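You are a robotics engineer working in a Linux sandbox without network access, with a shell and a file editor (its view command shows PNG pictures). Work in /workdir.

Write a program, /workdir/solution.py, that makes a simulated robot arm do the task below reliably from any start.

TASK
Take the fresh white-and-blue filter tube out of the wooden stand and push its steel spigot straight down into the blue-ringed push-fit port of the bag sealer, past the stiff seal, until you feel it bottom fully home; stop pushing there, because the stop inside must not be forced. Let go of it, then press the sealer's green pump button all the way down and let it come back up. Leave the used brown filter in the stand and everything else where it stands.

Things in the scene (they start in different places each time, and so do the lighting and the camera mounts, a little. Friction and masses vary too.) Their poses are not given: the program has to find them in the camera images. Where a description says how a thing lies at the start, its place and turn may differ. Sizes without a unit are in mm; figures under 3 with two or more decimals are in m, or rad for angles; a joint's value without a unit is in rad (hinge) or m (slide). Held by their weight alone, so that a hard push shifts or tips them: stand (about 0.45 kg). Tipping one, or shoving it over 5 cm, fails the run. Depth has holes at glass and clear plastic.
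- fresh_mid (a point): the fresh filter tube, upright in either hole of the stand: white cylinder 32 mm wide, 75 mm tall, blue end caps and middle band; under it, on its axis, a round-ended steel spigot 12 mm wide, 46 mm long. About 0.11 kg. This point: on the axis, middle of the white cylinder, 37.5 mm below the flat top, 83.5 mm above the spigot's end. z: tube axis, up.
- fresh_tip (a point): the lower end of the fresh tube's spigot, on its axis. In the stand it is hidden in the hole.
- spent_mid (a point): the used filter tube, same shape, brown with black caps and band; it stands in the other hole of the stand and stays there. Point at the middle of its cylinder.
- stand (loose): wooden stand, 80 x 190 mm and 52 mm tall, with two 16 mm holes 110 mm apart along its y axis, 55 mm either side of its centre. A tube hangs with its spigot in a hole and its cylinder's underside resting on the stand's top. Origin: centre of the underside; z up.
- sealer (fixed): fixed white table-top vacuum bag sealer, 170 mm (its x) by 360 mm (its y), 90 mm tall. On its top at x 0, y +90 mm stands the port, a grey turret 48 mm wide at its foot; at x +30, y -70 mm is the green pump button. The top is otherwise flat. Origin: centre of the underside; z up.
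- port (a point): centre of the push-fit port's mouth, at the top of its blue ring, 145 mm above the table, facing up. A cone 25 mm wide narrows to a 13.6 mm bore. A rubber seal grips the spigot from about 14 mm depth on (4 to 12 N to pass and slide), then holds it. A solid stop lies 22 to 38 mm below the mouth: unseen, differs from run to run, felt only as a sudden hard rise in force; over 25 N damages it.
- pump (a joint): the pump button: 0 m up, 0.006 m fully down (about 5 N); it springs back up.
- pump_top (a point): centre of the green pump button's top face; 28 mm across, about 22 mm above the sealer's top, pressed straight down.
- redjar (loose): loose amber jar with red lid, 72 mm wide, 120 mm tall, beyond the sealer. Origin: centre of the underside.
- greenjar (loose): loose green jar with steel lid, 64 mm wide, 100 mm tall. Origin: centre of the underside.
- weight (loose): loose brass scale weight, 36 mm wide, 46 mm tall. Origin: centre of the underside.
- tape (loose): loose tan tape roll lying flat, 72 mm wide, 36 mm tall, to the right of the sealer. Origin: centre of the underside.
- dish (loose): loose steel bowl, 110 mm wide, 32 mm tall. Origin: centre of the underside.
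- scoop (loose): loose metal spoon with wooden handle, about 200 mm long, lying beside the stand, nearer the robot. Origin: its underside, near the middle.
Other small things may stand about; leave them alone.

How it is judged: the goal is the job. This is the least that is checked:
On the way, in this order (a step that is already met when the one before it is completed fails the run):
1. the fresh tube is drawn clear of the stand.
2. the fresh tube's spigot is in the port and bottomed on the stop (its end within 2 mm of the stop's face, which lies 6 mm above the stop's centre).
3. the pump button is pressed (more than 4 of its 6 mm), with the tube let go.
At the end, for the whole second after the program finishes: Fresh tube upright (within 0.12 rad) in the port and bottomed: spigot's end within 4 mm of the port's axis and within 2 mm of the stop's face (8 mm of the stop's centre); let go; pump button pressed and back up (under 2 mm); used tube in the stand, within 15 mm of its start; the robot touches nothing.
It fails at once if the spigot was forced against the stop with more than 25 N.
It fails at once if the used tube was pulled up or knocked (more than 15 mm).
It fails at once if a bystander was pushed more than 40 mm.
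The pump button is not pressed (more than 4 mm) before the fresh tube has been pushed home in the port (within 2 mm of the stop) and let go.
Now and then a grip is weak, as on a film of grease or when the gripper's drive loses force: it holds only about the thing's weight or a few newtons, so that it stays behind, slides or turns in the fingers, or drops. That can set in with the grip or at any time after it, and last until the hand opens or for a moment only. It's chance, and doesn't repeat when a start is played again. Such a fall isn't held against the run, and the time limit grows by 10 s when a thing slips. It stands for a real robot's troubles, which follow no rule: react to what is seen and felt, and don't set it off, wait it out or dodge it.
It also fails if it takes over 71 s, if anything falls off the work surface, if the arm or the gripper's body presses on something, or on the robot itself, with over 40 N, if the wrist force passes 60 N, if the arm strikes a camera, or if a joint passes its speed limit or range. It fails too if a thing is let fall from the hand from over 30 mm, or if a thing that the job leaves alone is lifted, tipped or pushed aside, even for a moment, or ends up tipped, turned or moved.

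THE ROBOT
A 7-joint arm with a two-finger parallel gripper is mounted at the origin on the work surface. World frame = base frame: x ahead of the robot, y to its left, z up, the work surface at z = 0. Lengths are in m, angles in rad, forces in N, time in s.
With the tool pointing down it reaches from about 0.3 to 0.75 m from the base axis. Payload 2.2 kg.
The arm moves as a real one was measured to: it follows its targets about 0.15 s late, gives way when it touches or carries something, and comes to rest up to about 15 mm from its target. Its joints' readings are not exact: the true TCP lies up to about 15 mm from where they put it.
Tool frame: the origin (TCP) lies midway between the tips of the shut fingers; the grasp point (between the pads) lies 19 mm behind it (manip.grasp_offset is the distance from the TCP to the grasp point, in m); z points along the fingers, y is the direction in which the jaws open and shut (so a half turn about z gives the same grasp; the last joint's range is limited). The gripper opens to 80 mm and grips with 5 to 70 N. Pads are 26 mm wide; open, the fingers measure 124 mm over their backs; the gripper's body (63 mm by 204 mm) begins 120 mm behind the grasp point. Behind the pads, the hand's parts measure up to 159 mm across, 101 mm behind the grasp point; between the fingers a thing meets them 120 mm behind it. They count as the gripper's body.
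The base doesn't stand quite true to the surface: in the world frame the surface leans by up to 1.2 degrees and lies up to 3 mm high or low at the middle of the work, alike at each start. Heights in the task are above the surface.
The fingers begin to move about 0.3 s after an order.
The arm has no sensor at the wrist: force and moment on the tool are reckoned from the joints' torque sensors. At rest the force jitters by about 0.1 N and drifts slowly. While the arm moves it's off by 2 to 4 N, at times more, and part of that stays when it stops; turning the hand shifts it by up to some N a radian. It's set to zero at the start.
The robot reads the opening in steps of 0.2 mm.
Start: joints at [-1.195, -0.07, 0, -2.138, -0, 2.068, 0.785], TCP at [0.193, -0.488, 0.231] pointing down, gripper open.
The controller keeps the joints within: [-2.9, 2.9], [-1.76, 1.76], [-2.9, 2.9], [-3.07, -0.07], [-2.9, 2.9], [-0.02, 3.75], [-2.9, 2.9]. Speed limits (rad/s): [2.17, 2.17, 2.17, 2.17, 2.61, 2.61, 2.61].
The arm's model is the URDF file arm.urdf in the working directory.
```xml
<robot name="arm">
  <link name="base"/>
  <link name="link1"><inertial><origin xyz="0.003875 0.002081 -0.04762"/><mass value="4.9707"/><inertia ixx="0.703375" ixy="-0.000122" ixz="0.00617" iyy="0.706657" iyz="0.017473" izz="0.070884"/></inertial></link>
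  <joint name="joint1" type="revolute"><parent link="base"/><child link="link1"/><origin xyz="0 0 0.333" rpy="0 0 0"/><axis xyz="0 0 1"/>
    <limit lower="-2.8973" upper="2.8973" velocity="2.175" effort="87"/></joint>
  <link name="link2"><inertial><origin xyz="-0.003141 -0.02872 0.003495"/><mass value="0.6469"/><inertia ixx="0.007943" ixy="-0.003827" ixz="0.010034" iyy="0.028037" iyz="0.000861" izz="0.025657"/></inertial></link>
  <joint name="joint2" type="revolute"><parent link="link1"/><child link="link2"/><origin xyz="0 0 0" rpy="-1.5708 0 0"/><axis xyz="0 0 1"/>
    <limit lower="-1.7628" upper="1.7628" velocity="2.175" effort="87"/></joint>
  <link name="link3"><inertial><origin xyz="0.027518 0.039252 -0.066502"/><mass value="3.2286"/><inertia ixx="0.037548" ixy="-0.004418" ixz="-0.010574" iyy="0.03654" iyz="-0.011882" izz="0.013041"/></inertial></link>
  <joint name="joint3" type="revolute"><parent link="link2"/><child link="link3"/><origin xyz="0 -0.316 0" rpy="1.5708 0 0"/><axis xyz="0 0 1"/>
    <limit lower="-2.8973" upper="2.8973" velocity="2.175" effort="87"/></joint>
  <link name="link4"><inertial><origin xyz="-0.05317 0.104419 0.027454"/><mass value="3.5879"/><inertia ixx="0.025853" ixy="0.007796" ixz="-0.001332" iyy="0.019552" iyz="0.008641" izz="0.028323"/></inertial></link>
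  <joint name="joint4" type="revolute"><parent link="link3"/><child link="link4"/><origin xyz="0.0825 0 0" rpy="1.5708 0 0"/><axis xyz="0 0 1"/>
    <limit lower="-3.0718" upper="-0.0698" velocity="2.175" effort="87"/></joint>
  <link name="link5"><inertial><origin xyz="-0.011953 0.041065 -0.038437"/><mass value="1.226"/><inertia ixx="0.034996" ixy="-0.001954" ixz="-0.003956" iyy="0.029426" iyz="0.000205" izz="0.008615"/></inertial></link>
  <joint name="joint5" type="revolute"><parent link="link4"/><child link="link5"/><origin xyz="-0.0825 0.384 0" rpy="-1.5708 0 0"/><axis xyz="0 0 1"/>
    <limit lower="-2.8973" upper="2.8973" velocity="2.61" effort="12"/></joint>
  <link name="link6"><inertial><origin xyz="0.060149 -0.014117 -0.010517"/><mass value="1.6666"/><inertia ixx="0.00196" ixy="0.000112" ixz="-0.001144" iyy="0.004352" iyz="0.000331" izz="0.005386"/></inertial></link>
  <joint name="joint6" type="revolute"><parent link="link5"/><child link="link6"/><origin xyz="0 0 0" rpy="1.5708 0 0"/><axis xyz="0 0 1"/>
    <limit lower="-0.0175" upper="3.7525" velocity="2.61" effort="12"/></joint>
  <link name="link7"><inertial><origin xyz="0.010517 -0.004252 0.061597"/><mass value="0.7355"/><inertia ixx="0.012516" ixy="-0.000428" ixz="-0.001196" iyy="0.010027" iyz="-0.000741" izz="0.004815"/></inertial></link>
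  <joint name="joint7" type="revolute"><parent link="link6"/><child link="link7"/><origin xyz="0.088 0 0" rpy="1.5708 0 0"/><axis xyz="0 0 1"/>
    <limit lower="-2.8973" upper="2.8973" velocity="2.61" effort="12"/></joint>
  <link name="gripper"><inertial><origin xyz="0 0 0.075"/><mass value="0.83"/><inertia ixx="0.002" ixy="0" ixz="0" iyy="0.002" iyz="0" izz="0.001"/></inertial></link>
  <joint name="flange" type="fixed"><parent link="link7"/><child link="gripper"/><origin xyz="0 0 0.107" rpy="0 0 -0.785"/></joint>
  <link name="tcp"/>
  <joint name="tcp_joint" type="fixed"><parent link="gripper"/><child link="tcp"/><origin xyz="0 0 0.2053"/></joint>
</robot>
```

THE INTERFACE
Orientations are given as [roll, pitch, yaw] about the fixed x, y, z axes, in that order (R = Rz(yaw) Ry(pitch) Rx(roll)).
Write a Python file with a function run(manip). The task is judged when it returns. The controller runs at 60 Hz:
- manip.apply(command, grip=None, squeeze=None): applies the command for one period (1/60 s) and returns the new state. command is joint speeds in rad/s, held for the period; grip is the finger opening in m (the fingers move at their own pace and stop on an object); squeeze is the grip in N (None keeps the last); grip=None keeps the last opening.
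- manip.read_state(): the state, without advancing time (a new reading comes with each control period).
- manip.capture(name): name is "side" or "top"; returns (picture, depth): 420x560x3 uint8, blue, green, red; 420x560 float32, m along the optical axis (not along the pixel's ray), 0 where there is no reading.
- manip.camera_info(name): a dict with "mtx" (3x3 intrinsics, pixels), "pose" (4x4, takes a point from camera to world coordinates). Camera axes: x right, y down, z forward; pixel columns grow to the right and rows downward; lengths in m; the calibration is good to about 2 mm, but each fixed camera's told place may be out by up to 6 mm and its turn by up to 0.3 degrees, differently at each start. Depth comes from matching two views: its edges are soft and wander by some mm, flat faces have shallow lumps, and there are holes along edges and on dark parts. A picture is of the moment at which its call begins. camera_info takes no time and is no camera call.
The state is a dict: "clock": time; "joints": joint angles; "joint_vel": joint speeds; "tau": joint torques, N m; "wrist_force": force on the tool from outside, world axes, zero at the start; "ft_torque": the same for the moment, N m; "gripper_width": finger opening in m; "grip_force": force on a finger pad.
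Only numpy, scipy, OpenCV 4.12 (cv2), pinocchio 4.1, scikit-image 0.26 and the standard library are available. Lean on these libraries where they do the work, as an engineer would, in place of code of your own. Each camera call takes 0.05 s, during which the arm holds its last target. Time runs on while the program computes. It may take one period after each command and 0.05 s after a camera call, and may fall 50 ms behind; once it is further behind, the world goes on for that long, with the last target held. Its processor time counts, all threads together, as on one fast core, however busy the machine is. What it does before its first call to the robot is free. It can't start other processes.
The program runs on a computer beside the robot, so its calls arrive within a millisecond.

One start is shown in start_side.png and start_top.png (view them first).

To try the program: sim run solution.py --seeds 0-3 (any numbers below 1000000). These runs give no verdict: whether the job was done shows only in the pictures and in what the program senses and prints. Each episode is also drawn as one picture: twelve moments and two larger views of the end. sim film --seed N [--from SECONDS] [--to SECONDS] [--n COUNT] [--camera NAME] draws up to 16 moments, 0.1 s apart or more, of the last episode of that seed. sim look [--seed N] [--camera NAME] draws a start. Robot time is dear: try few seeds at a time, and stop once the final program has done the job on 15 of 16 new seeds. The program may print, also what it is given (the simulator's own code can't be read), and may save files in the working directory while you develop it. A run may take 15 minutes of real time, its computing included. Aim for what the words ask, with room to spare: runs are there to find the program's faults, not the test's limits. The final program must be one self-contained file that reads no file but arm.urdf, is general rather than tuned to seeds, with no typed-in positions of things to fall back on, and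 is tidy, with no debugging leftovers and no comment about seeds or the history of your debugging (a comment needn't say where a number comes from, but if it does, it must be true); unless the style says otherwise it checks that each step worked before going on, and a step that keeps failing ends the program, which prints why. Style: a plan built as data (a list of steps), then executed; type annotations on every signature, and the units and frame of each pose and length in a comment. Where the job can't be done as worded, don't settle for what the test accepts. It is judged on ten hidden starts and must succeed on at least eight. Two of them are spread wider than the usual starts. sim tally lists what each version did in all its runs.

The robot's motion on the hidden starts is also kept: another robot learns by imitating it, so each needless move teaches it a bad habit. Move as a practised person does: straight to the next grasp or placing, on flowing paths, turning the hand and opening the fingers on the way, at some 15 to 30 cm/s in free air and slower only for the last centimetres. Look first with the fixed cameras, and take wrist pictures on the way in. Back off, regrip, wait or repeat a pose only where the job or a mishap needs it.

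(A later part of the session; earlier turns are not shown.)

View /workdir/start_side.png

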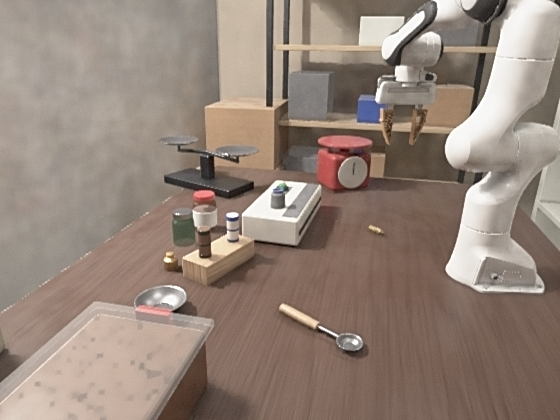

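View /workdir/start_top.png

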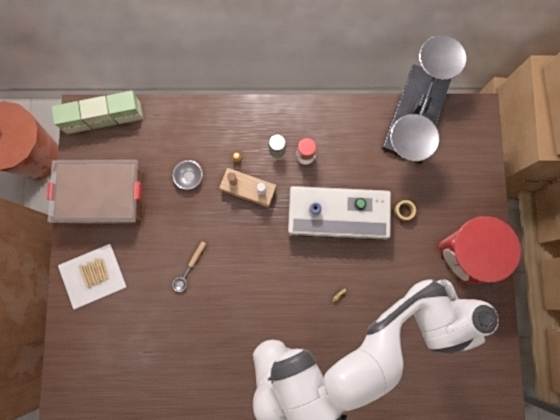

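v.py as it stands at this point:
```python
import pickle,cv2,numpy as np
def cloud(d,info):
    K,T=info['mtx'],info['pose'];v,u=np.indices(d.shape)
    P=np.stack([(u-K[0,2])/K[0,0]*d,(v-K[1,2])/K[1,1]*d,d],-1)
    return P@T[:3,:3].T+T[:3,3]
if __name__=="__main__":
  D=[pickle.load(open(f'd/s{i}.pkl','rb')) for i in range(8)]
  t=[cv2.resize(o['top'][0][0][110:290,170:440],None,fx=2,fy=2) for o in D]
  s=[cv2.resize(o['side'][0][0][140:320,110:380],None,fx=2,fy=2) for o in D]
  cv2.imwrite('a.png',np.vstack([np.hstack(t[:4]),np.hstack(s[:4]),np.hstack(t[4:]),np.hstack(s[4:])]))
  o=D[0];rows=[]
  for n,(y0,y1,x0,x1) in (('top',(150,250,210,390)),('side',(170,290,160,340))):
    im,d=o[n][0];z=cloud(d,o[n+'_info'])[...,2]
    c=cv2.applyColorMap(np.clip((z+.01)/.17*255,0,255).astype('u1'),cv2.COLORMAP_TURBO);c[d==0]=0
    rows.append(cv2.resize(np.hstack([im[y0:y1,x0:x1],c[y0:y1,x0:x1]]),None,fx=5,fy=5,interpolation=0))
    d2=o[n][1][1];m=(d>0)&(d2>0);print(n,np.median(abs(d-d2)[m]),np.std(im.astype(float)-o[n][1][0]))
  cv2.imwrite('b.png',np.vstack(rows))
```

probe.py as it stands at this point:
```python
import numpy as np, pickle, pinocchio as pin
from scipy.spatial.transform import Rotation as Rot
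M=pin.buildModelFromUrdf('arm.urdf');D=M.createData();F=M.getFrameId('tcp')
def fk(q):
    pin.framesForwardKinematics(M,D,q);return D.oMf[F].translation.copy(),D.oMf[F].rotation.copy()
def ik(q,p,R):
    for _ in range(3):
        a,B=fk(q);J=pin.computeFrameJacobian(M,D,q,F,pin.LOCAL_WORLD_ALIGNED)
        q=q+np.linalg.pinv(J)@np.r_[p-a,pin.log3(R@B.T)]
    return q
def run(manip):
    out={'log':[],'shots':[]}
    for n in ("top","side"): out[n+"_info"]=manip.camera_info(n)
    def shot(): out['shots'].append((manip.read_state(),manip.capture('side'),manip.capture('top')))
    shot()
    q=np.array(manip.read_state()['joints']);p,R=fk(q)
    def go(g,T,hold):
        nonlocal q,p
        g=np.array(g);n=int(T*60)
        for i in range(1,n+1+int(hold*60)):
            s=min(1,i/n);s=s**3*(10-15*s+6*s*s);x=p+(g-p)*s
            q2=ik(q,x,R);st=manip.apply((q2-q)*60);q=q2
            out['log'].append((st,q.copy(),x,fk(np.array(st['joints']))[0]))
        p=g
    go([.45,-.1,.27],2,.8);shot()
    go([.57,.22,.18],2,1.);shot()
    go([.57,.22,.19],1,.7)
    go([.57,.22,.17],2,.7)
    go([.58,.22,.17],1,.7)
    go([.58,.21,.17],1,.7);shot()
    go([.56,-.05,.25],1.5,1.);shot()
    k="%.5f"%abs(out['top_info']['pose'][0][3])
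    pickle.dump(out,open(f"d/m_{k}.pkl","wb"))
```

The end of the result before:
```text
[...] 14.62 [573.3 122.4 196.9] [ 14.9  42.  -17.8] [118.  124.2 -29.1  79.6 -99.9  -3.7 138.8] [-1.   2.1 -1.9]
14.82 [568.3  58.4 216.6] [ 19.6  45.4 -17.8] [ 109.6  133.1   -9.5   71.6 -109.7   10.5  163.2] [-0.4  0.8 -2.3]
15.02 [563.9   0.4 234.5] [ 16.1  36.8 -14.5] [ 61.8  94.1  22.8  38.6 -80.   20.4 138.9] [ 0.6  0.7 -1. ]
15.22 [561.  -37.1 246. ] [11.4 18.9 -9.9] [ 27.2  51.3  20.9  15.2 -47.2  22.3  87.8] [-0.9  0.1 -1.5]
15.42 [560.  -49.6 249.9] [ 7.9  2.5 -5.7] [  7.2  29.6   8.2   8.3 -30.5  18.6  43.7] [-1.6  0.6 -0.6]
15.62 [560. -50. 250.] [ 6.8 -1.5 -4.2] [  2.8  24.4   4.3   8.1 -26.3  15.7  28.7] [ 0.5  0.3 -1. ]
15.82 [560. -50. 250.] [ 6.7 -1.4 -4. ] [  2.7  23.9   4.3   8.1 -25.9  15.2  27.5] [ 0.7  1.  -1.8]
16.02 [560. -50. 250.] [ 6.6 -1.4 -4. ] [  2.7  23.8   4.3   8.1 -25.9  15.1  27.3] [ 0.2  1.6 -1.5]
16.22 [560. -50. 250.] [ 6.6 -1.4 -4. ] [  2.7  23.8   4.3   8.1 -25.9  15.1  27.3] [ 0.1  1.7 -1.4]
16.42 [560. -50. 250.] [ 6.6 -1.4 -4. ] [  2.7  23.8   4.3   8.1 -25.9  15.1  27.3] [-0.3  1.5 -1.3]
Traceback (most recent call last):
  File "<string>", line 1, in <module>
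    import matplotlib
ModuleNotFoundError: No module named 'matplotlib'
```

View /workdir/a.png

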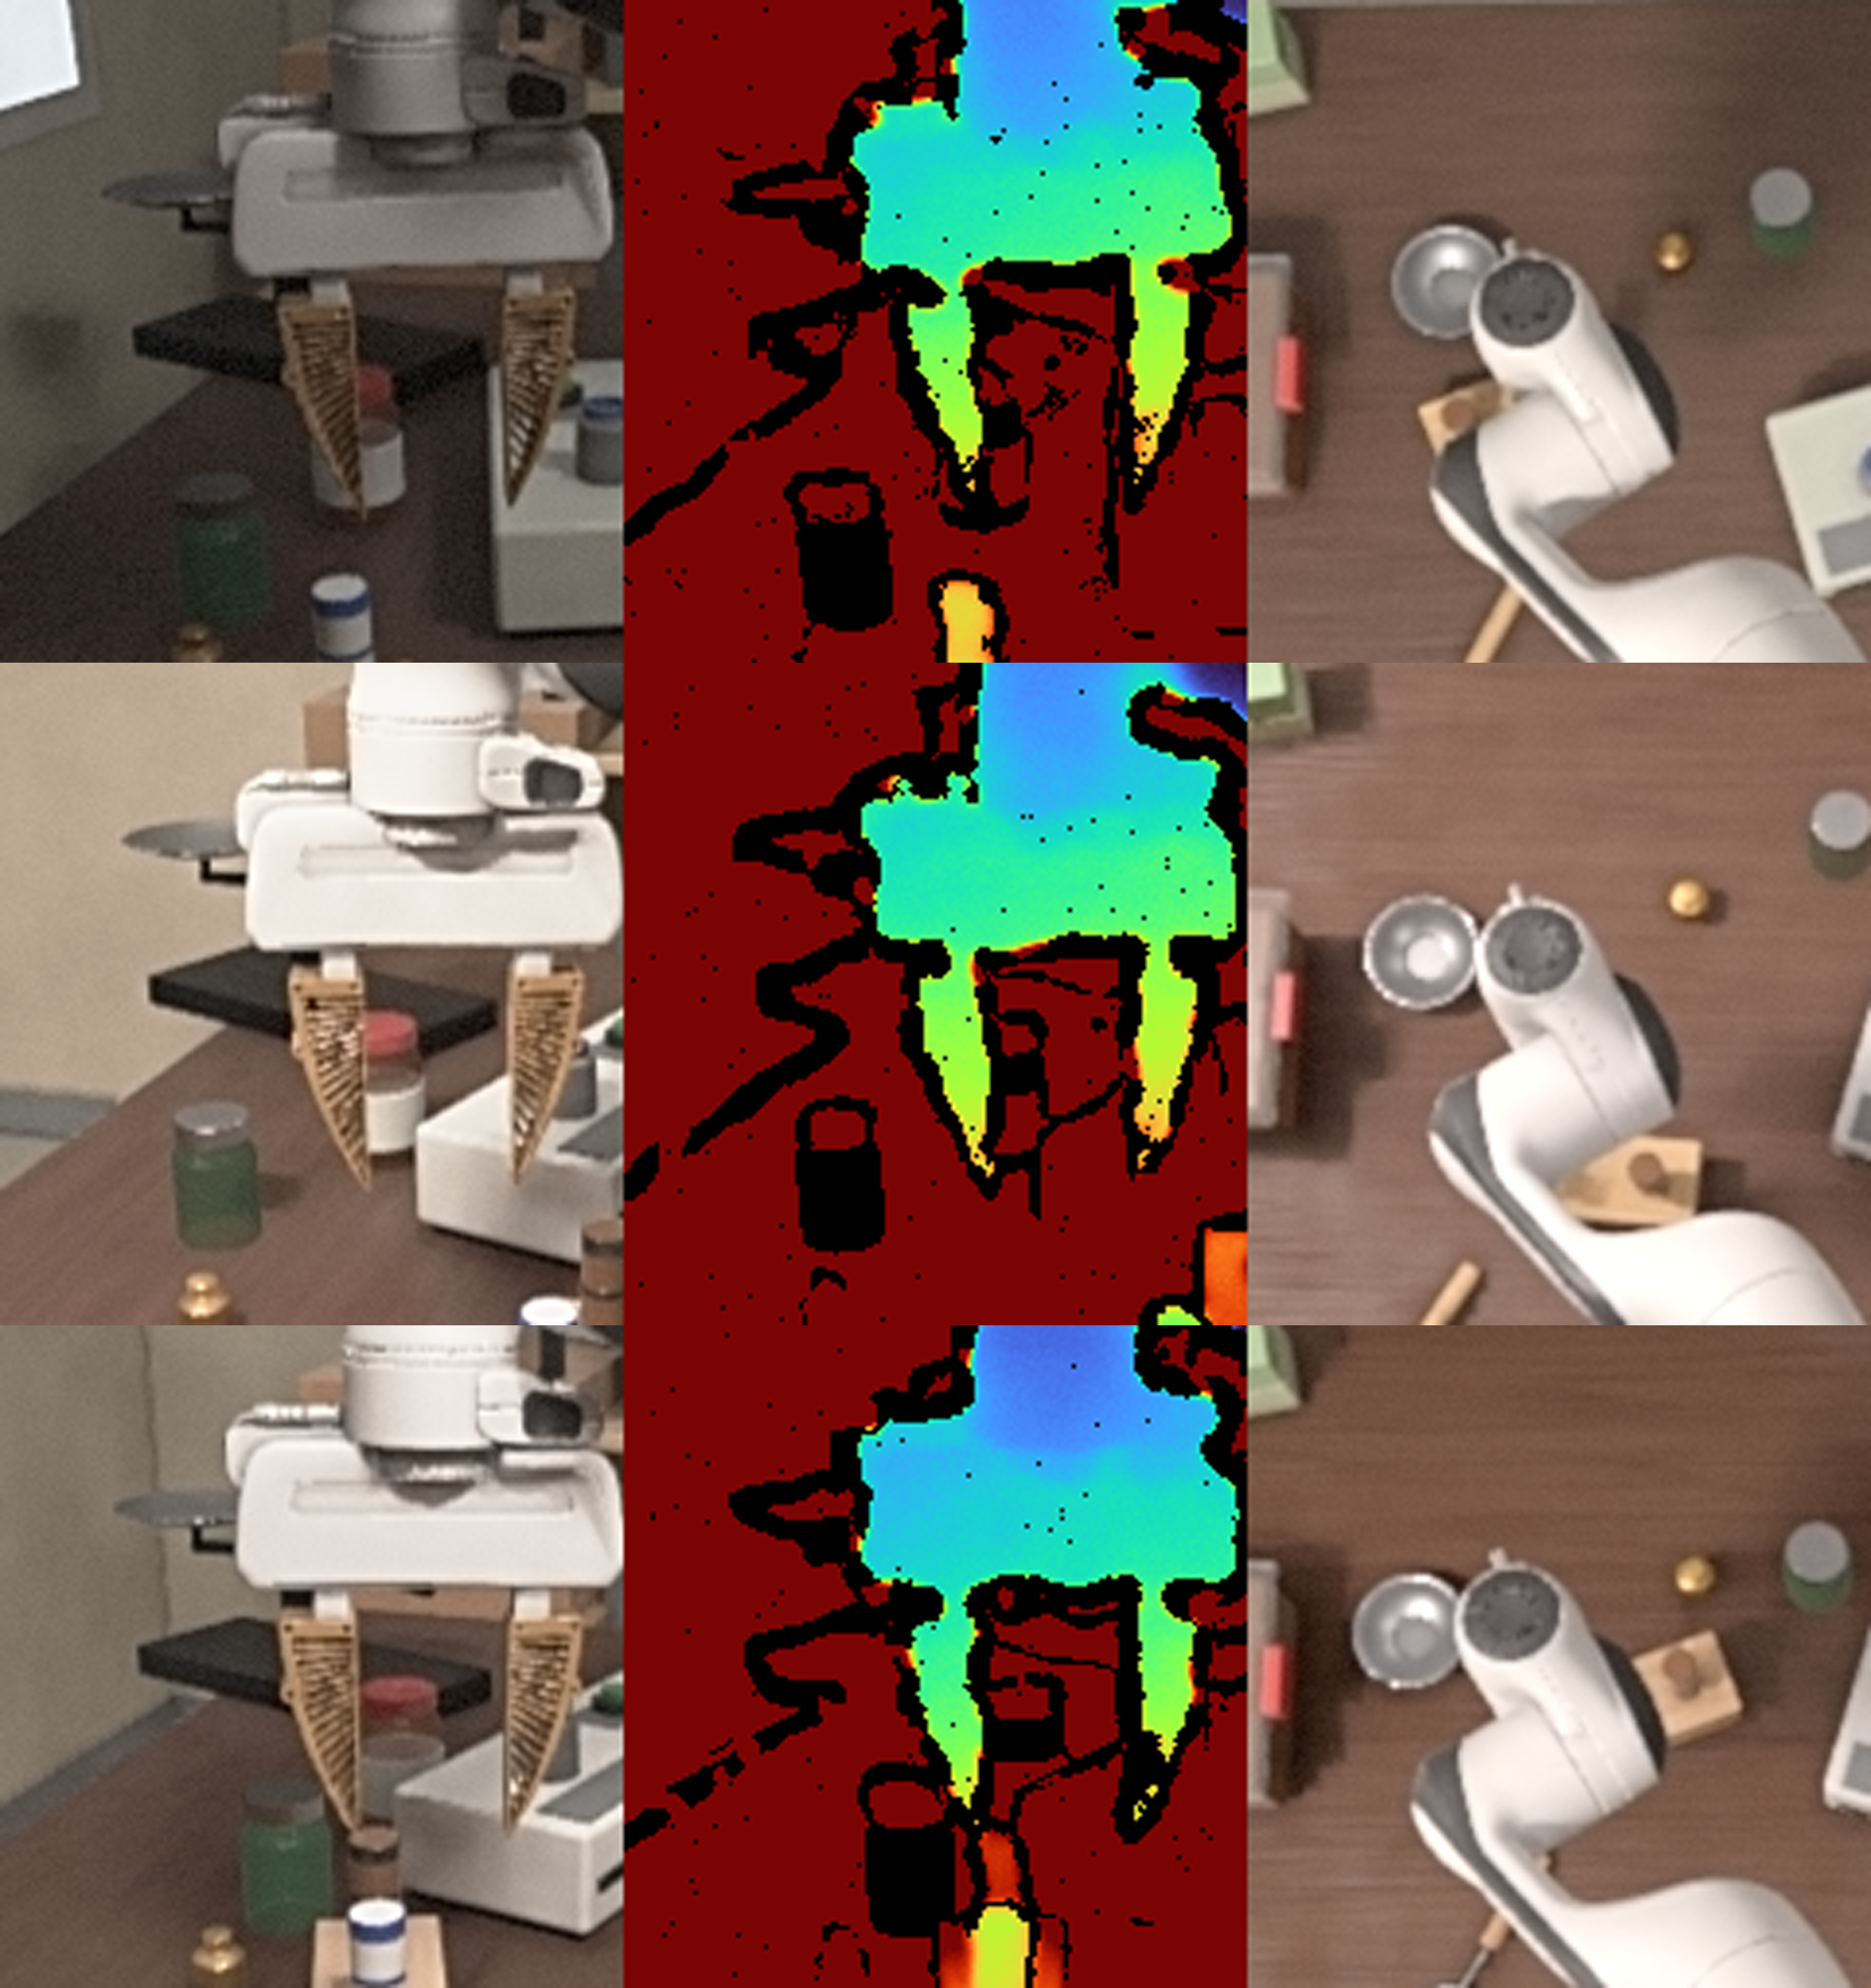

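```bash
cd /workdir; cat > v3.py <<'E'
from v import *
from probe import fk
import glob
np.set_printoptions(precision=4,suppress=True,linewidth=200)
ims=[]
for i in range(8):
    o=pickle.load(open(f'd/s{i}.pkl','rb'))
    for n in('top','side'):
      for k in (0,1):
        d=o[n][k][1];P=cloud(d,o[n+'_info'])
        m=(d>0)&(abs(P[...,2])<.035)&(P[...,0]>.25)&(P[...,0]<.8)&(P[...,1]>-.35)&(P[...,1]<.5)
        Q=P[m];A=np.c_[Q[:,0]-.55,Q[:,1]-.1,np.ones(len(Q))];w=np.ones(len(Q),bool)
        for _ in range(5):
            c=np.linalg.lstsq(A[w],Q[w,2],rcond=None)[0];r=Q[:,2]-A@c;w=abs(r)<2.5*r[w].std()
        h=P[...,2]-(c[0]*(P[...,0]-.55)+c[1]*(P[...,1]-.1)+c[2])
        ws=(d>0)&(P[...,0]>.4)&(P[...,0]<.7)&(P[...,1]>-.3)&(P[...,1]<.4)
        print(i,n,c,r[w].std().round(4),np.median(h[ws&(abs(h-.09)<.012)]).round(4),np.median(h[ws&(abs(h-.052)<.01)&(P[...,1]>.13)]).round(4))
        if i<2:
            im=cv2.applyColorMap(np.clip((h+.01)/.02*255,0,255).astype('u1'),cv2.COLORMAP_TURBO);ims.append(im)
cv2.imwrite('b.png',np.vstack([np.hstack(ims[:4]),np.hstack(ims[4:])]))
rows=[]
for f in sorted(glob.glob('d/m_*')):
    o=pickle.load(open(f,'rb'));K,T=o['side_info']['mtx'],o['side_info']['pose'];row=[]
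    for j in (1,2,3,4):
        s,(im,d),_=o['shots'][j];p,R=fk(s['joints'])
        L=(cloud(d,o['side_info'])-p)@R
        ok=(d>0)&(abs(L[...,0])<.06)
        fx=np.median(L[...,0][ok&(abs(L[...,1])<.08)&(L[...,2]>-.11)&(L[...,2]<-.06)])
        bx=np.median(L[...,0][ok&(abs(L[...,1])<.07)&(L[...,2]>-.175)&(L[...,2]<-.155)])
        print(f,j,fx.round(4),bx.round(4),(fx-bx).round(4),np.array([np.median(L[...,0][ok&(abs(L[...,1])<.07)&(abs(L[...,2]-z)<.005)]) for z in np.arange(-.2,-.02,.015)])-bx)
        z,y=np.mgrid[-.2:.03:.0005,-.11:.11:.0005]
        W=np.stack([z*0+fx,y,z],-1)@R.T+p;C=(W-T[:3,3])@T[:3,:3]@K.T
        r=cv2.remap(im,(C[...,0]/C[...,2]).astype('f4'),(C[...,1]/C[...,2]).astype('f4'),2)
        r[::40,::4]=(0,255,0);r[::4,20::40]=(0,255,0);row.append(r)
    rows.append(np.hstack(row))
cv2.imwrite('a.png',np.vstack(rows))
E
python3 v3.py
```

View /workdir/a.png

View /workdir/b.png

```text
0 top [-0.0077  0.0051 -0.0016] 0.0061 0.0906 0.0516
0 top [-0.0086  0.004  -0.0015] 0.0062 0.0902 0.0519
0 side [-0.014   0.0059 -0.0087] 0.0021 0.0911 0.0512
0 side [-0.0135  0.0048 -0.0084] 0.0022 0.0898 0.0506
1 top [-0.0122  0.0077  0.0023] 0.0064 0.0887 0.0487
1 top [-0.0116  0.0081  0.0024] 0.0062 0.089 0.0493
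1 side [-0.0116  0.0017 -0.0058] 0.0021 0.0892 0.0511
1 side [-0.0112  0.0006 -0.0057] 0.0023 0.0897 0.0518
2 top [-0.0085  0.0048  0.0068] 0.0059 0.0903 0.0499
2 top [-0.0094  0.0039  0.007 ] 0.0061 0.0905 0.0497
2 side [-0.0062  0.0056 -0.0048] 0.0022 0.0907 0.0521
2 side [-0.0063  0.0056 -0.0044] 0.0021 0.0899 0.052
3 top [-0.0111  0.0024  0.0141] 0.006 0.0887 0.0519
3 top [-0.0098  0.0006  0.0137] 0.0063 0.0883 0.0497
3 side [-0.007  -0.0013  0.0006] 0.0021 0.0918 0.0515
3 side [-0.0079 -0.0018  0.0004] 0.0022 0.0903 0.0523
4 top [-0.0148  0.0026  0.0027] 0.0063 0.0892 0.0515
4 top [-0.0151  0.0025  0.0027] 0.0061 0.0894 0.0512
4 side [-0.0137  0.0071 -0.0074] 0.002 0.0899 0.051
4 side [-0.0135  0.0054 -0.007 ] 0.0021 0.0885 0.0521
5 top [-0.0066  0.004   0.0039] 0.0063 0.0909 0.0491
5 top [-0.0049  0.0054  0.0042] 0.0063 0.0903 0.0489
5 side [-0.0103  0.0072 -0.0021] 0.0022 0.0923 0.0514
5 side [-0.0099  0.0055 -0.0018] 0.0022 0.0904 0.0512
6 top [-0.0085  0.0002 -0.0027] 0.0064 0.0902 0.0492
6 top [-0.0082 -0.0021 -0.0023] 0.0064 0.0887 0.0494
6 side [-0.0059  0.004   0.0006] 0.0021 0.0903 0.0512
6 side [-0.0068  0.0044  0.0003] 0.002 0.0907 0.0523
7 top [-0.0047  0.0027 -0.0078] 0.0063 0.0909 0.0526
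7 top [-0.0076  0.0037 -0.0078] 0.0066 0.0906 0.0519
7 side [-0.0115  0.0034  0.0031] 0.0021 0.0897 0.0513
7 side [-0.0119  0.0038  0.0031] 0.002 0.091 0.0507
d/m_0.23495.pkl 1 -0.0029 -0.0135 0.0106 [-0.0081 -0.0025  0.0004 -0.0004  0.0016  0.0146  0.011   0.0106  0.0117  0.0071  0.0108  0.0165  0.0309]
d/m_0.23495.pkl 2 -0.0091 -0.0156 0.0065 [-0.0094 -0.0019  0.0008 -0.0011 -0.0012  0.014   0.005   0.0056  0.0075  0.0068  0.0092  0.0171  0.0256]
d/m_0.23495.pkl 3 -0.0091 -0.0165 0.0075 [-0.0087 -0.0018  0.0007 -0.0011 -0.0005  0.0091  0.0061  0.0064  0.0086  0.0084  0.0094  0.0141  0.0303]
d/m_0.23495.pkl 4 -0.0047 -0.0153 0.0106 [-0.0067 -0.0017  0.001  -0.0017 -0.0019  0.02    0.0094  0.0102  0.0135  0.0093  0.0118  0.0215  0.0408]
d/m_0.24643.pkl 1 -0.0087 -0.0191 0.0105 [-0.0082 -0.0023  0.0014 -0.0012 -0.0014  0.0205  0.0129  0.0106  0.0157  0.0062  0.0099  0.0179  0.0426]
d/m_0.24643.pkl 2 -0.015 -0.0225 0.0075 [-0.0072  0.001   0.0011 -0.0016 -0.0008  0.0105  0.0066  0.007   0.0079  0.0068  0.0085  0.0135  0.0247]
d/m_0.24643.pkl 3 -0.0156 -0.0231 0.0076 [-0.0086  0.0001  0.0007 -0.0007 -0.0006  0.0116  0.0063  0.0076  0.0075  0.0069  0.0088  0.0143  0.0215]
d/m_0.24643.pkl 4 -0.0091 -0.0211 0.012 [-0.0089 -0.0019  0.0009 -0.001  -0.0003  0.0139  0.0098  0.0124  0.0119  0.0114  0.0116  0.0211  0.0436]
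d/m_0.25224.pkl 1 -0.0007 -0.0141 0.0134 [-0.0062 -0.0021  0.001  -0.0013 -0.0011  0.0088  0.0105  0.0116  0.0152  0.0102  0.0101  0.0128  0.0308]
d/m_0.25224.pkl 2 -0.0098 -0.0164 0.0066 [-0.0108 -0.0006  0.0011 -0.0015 -0.0013  0.0086  0.0058  0.0064  0.0062  0.0067  0.0084  0.0116  0.0218]
d/m_0.25224.pkl 3 -0.0106 -0.0172 0.0066 [-0.0084 -0.0019  0.0007 -0.0007 -0.0008  0.0104  0.007   0.0055  0.0062  0.0077  0.0103  0.0182  0.0263]
d/m_0.25224.pkl 4 -0.0044 -0.0161 0.0116 [-0.0133 -0.003   0.0011 -0.0011 -0.0013  0.0087  0.0168  0.0062  0.0124  0.0158  0.0143  0.0207  0.0313]
```

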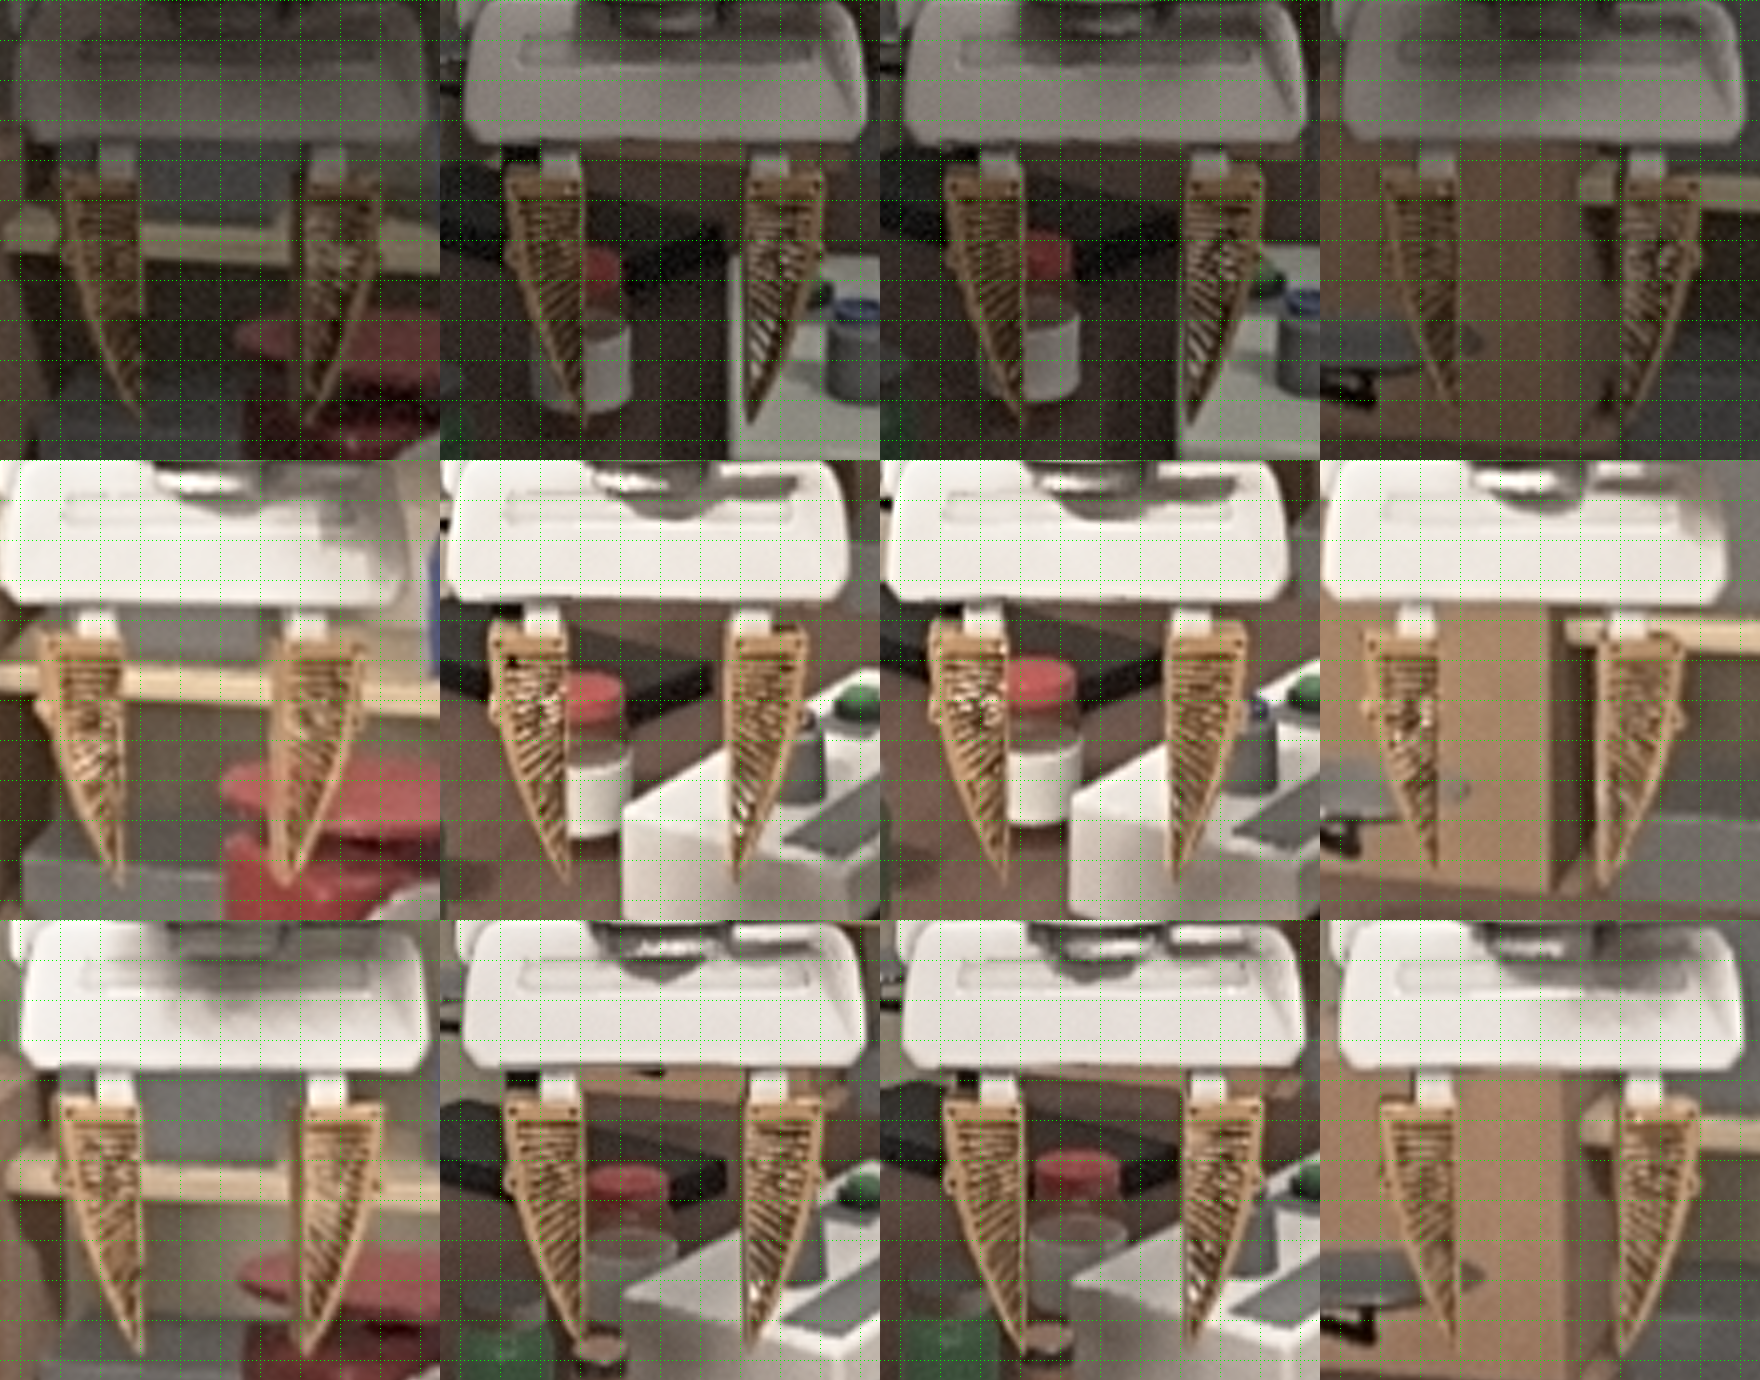

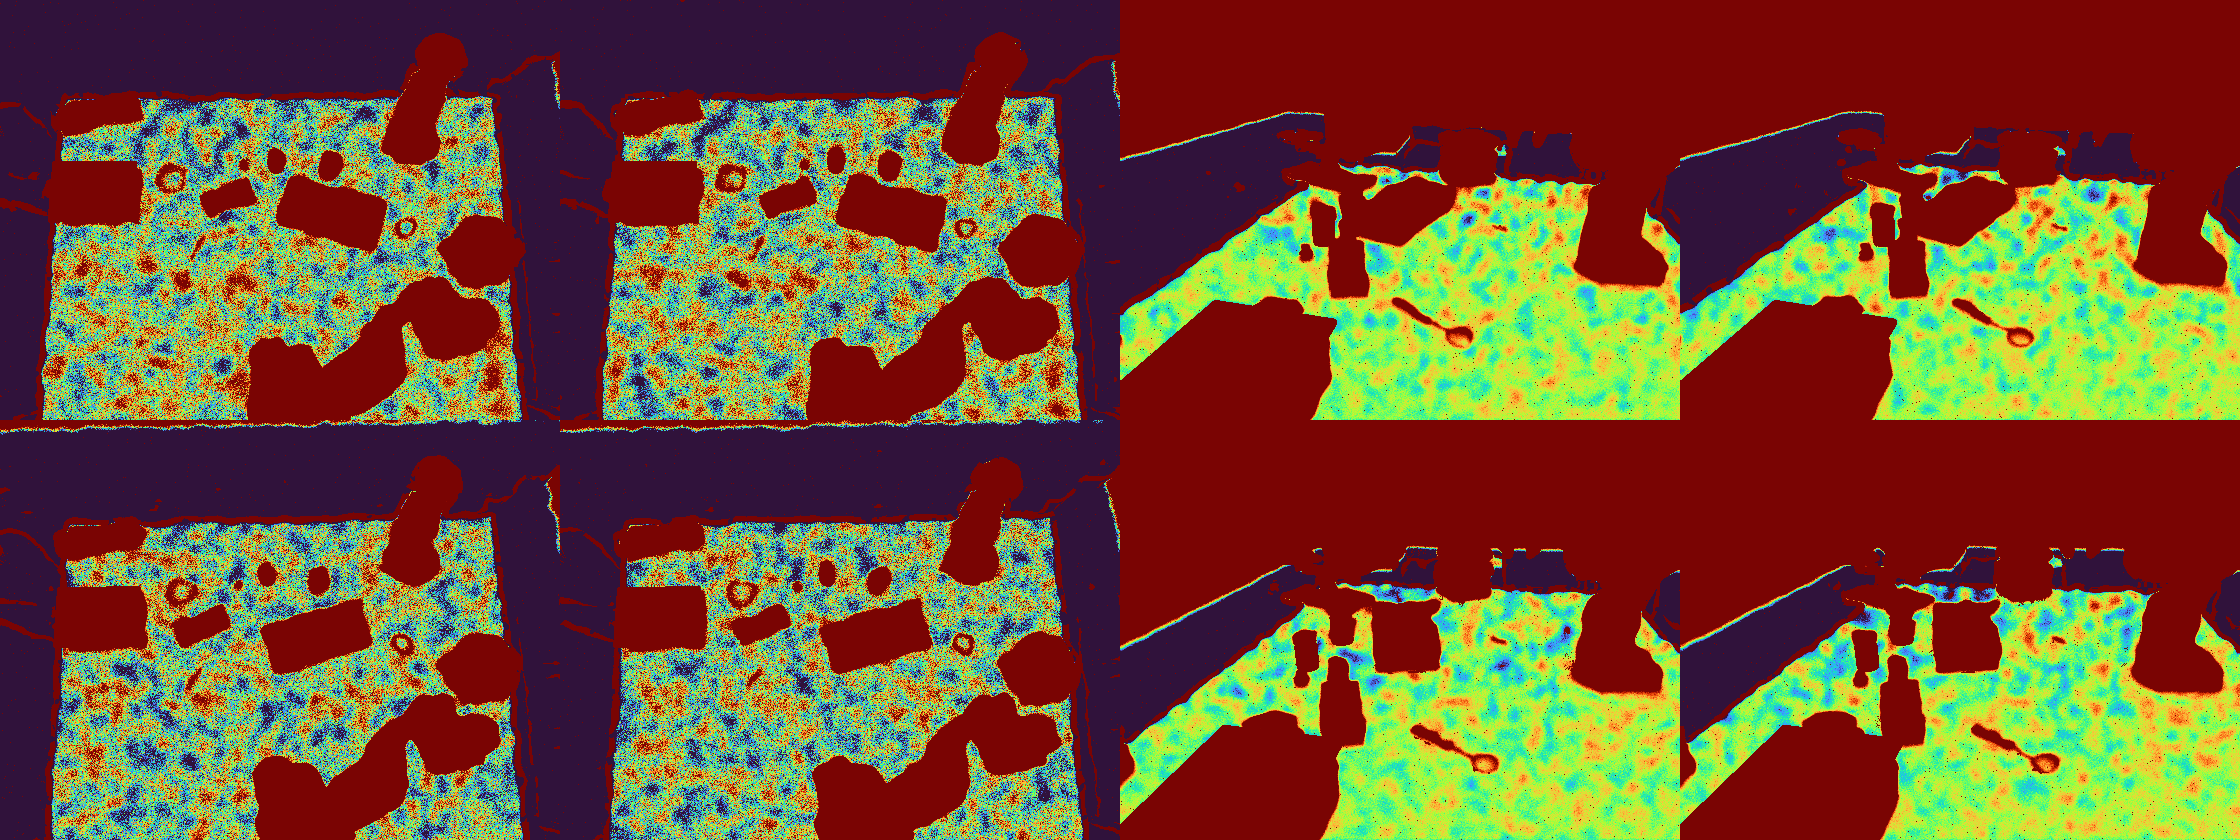

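```bash
cd /workdir; cat > v4.py <<'E'
from v import *
t=[]
for i,n,(u,v) in [(2,'side',(270,271)),(3,'side',(223,281)),(1,'side',(218,255)),(2,'side',(275,196)),(5,'side',(286,204)),(4,'side',(273,208)),(2,'top',(311,205)),(2,'top',(202,228))]:
    im=pickle.load(open(f'd/s{i}.pkl','rb'))[n][0][0]
    t.append(cv2.resize(im[v-22:v+22,u-22:u+22],None,fx=10,fy=10,interpolation=2))
cv2.imwrite('a.png',np.vstack([np.hstack(t[:4]),np.hstack(t[4:])]))
E
python3 v4.py
```

View /workdir/a.png

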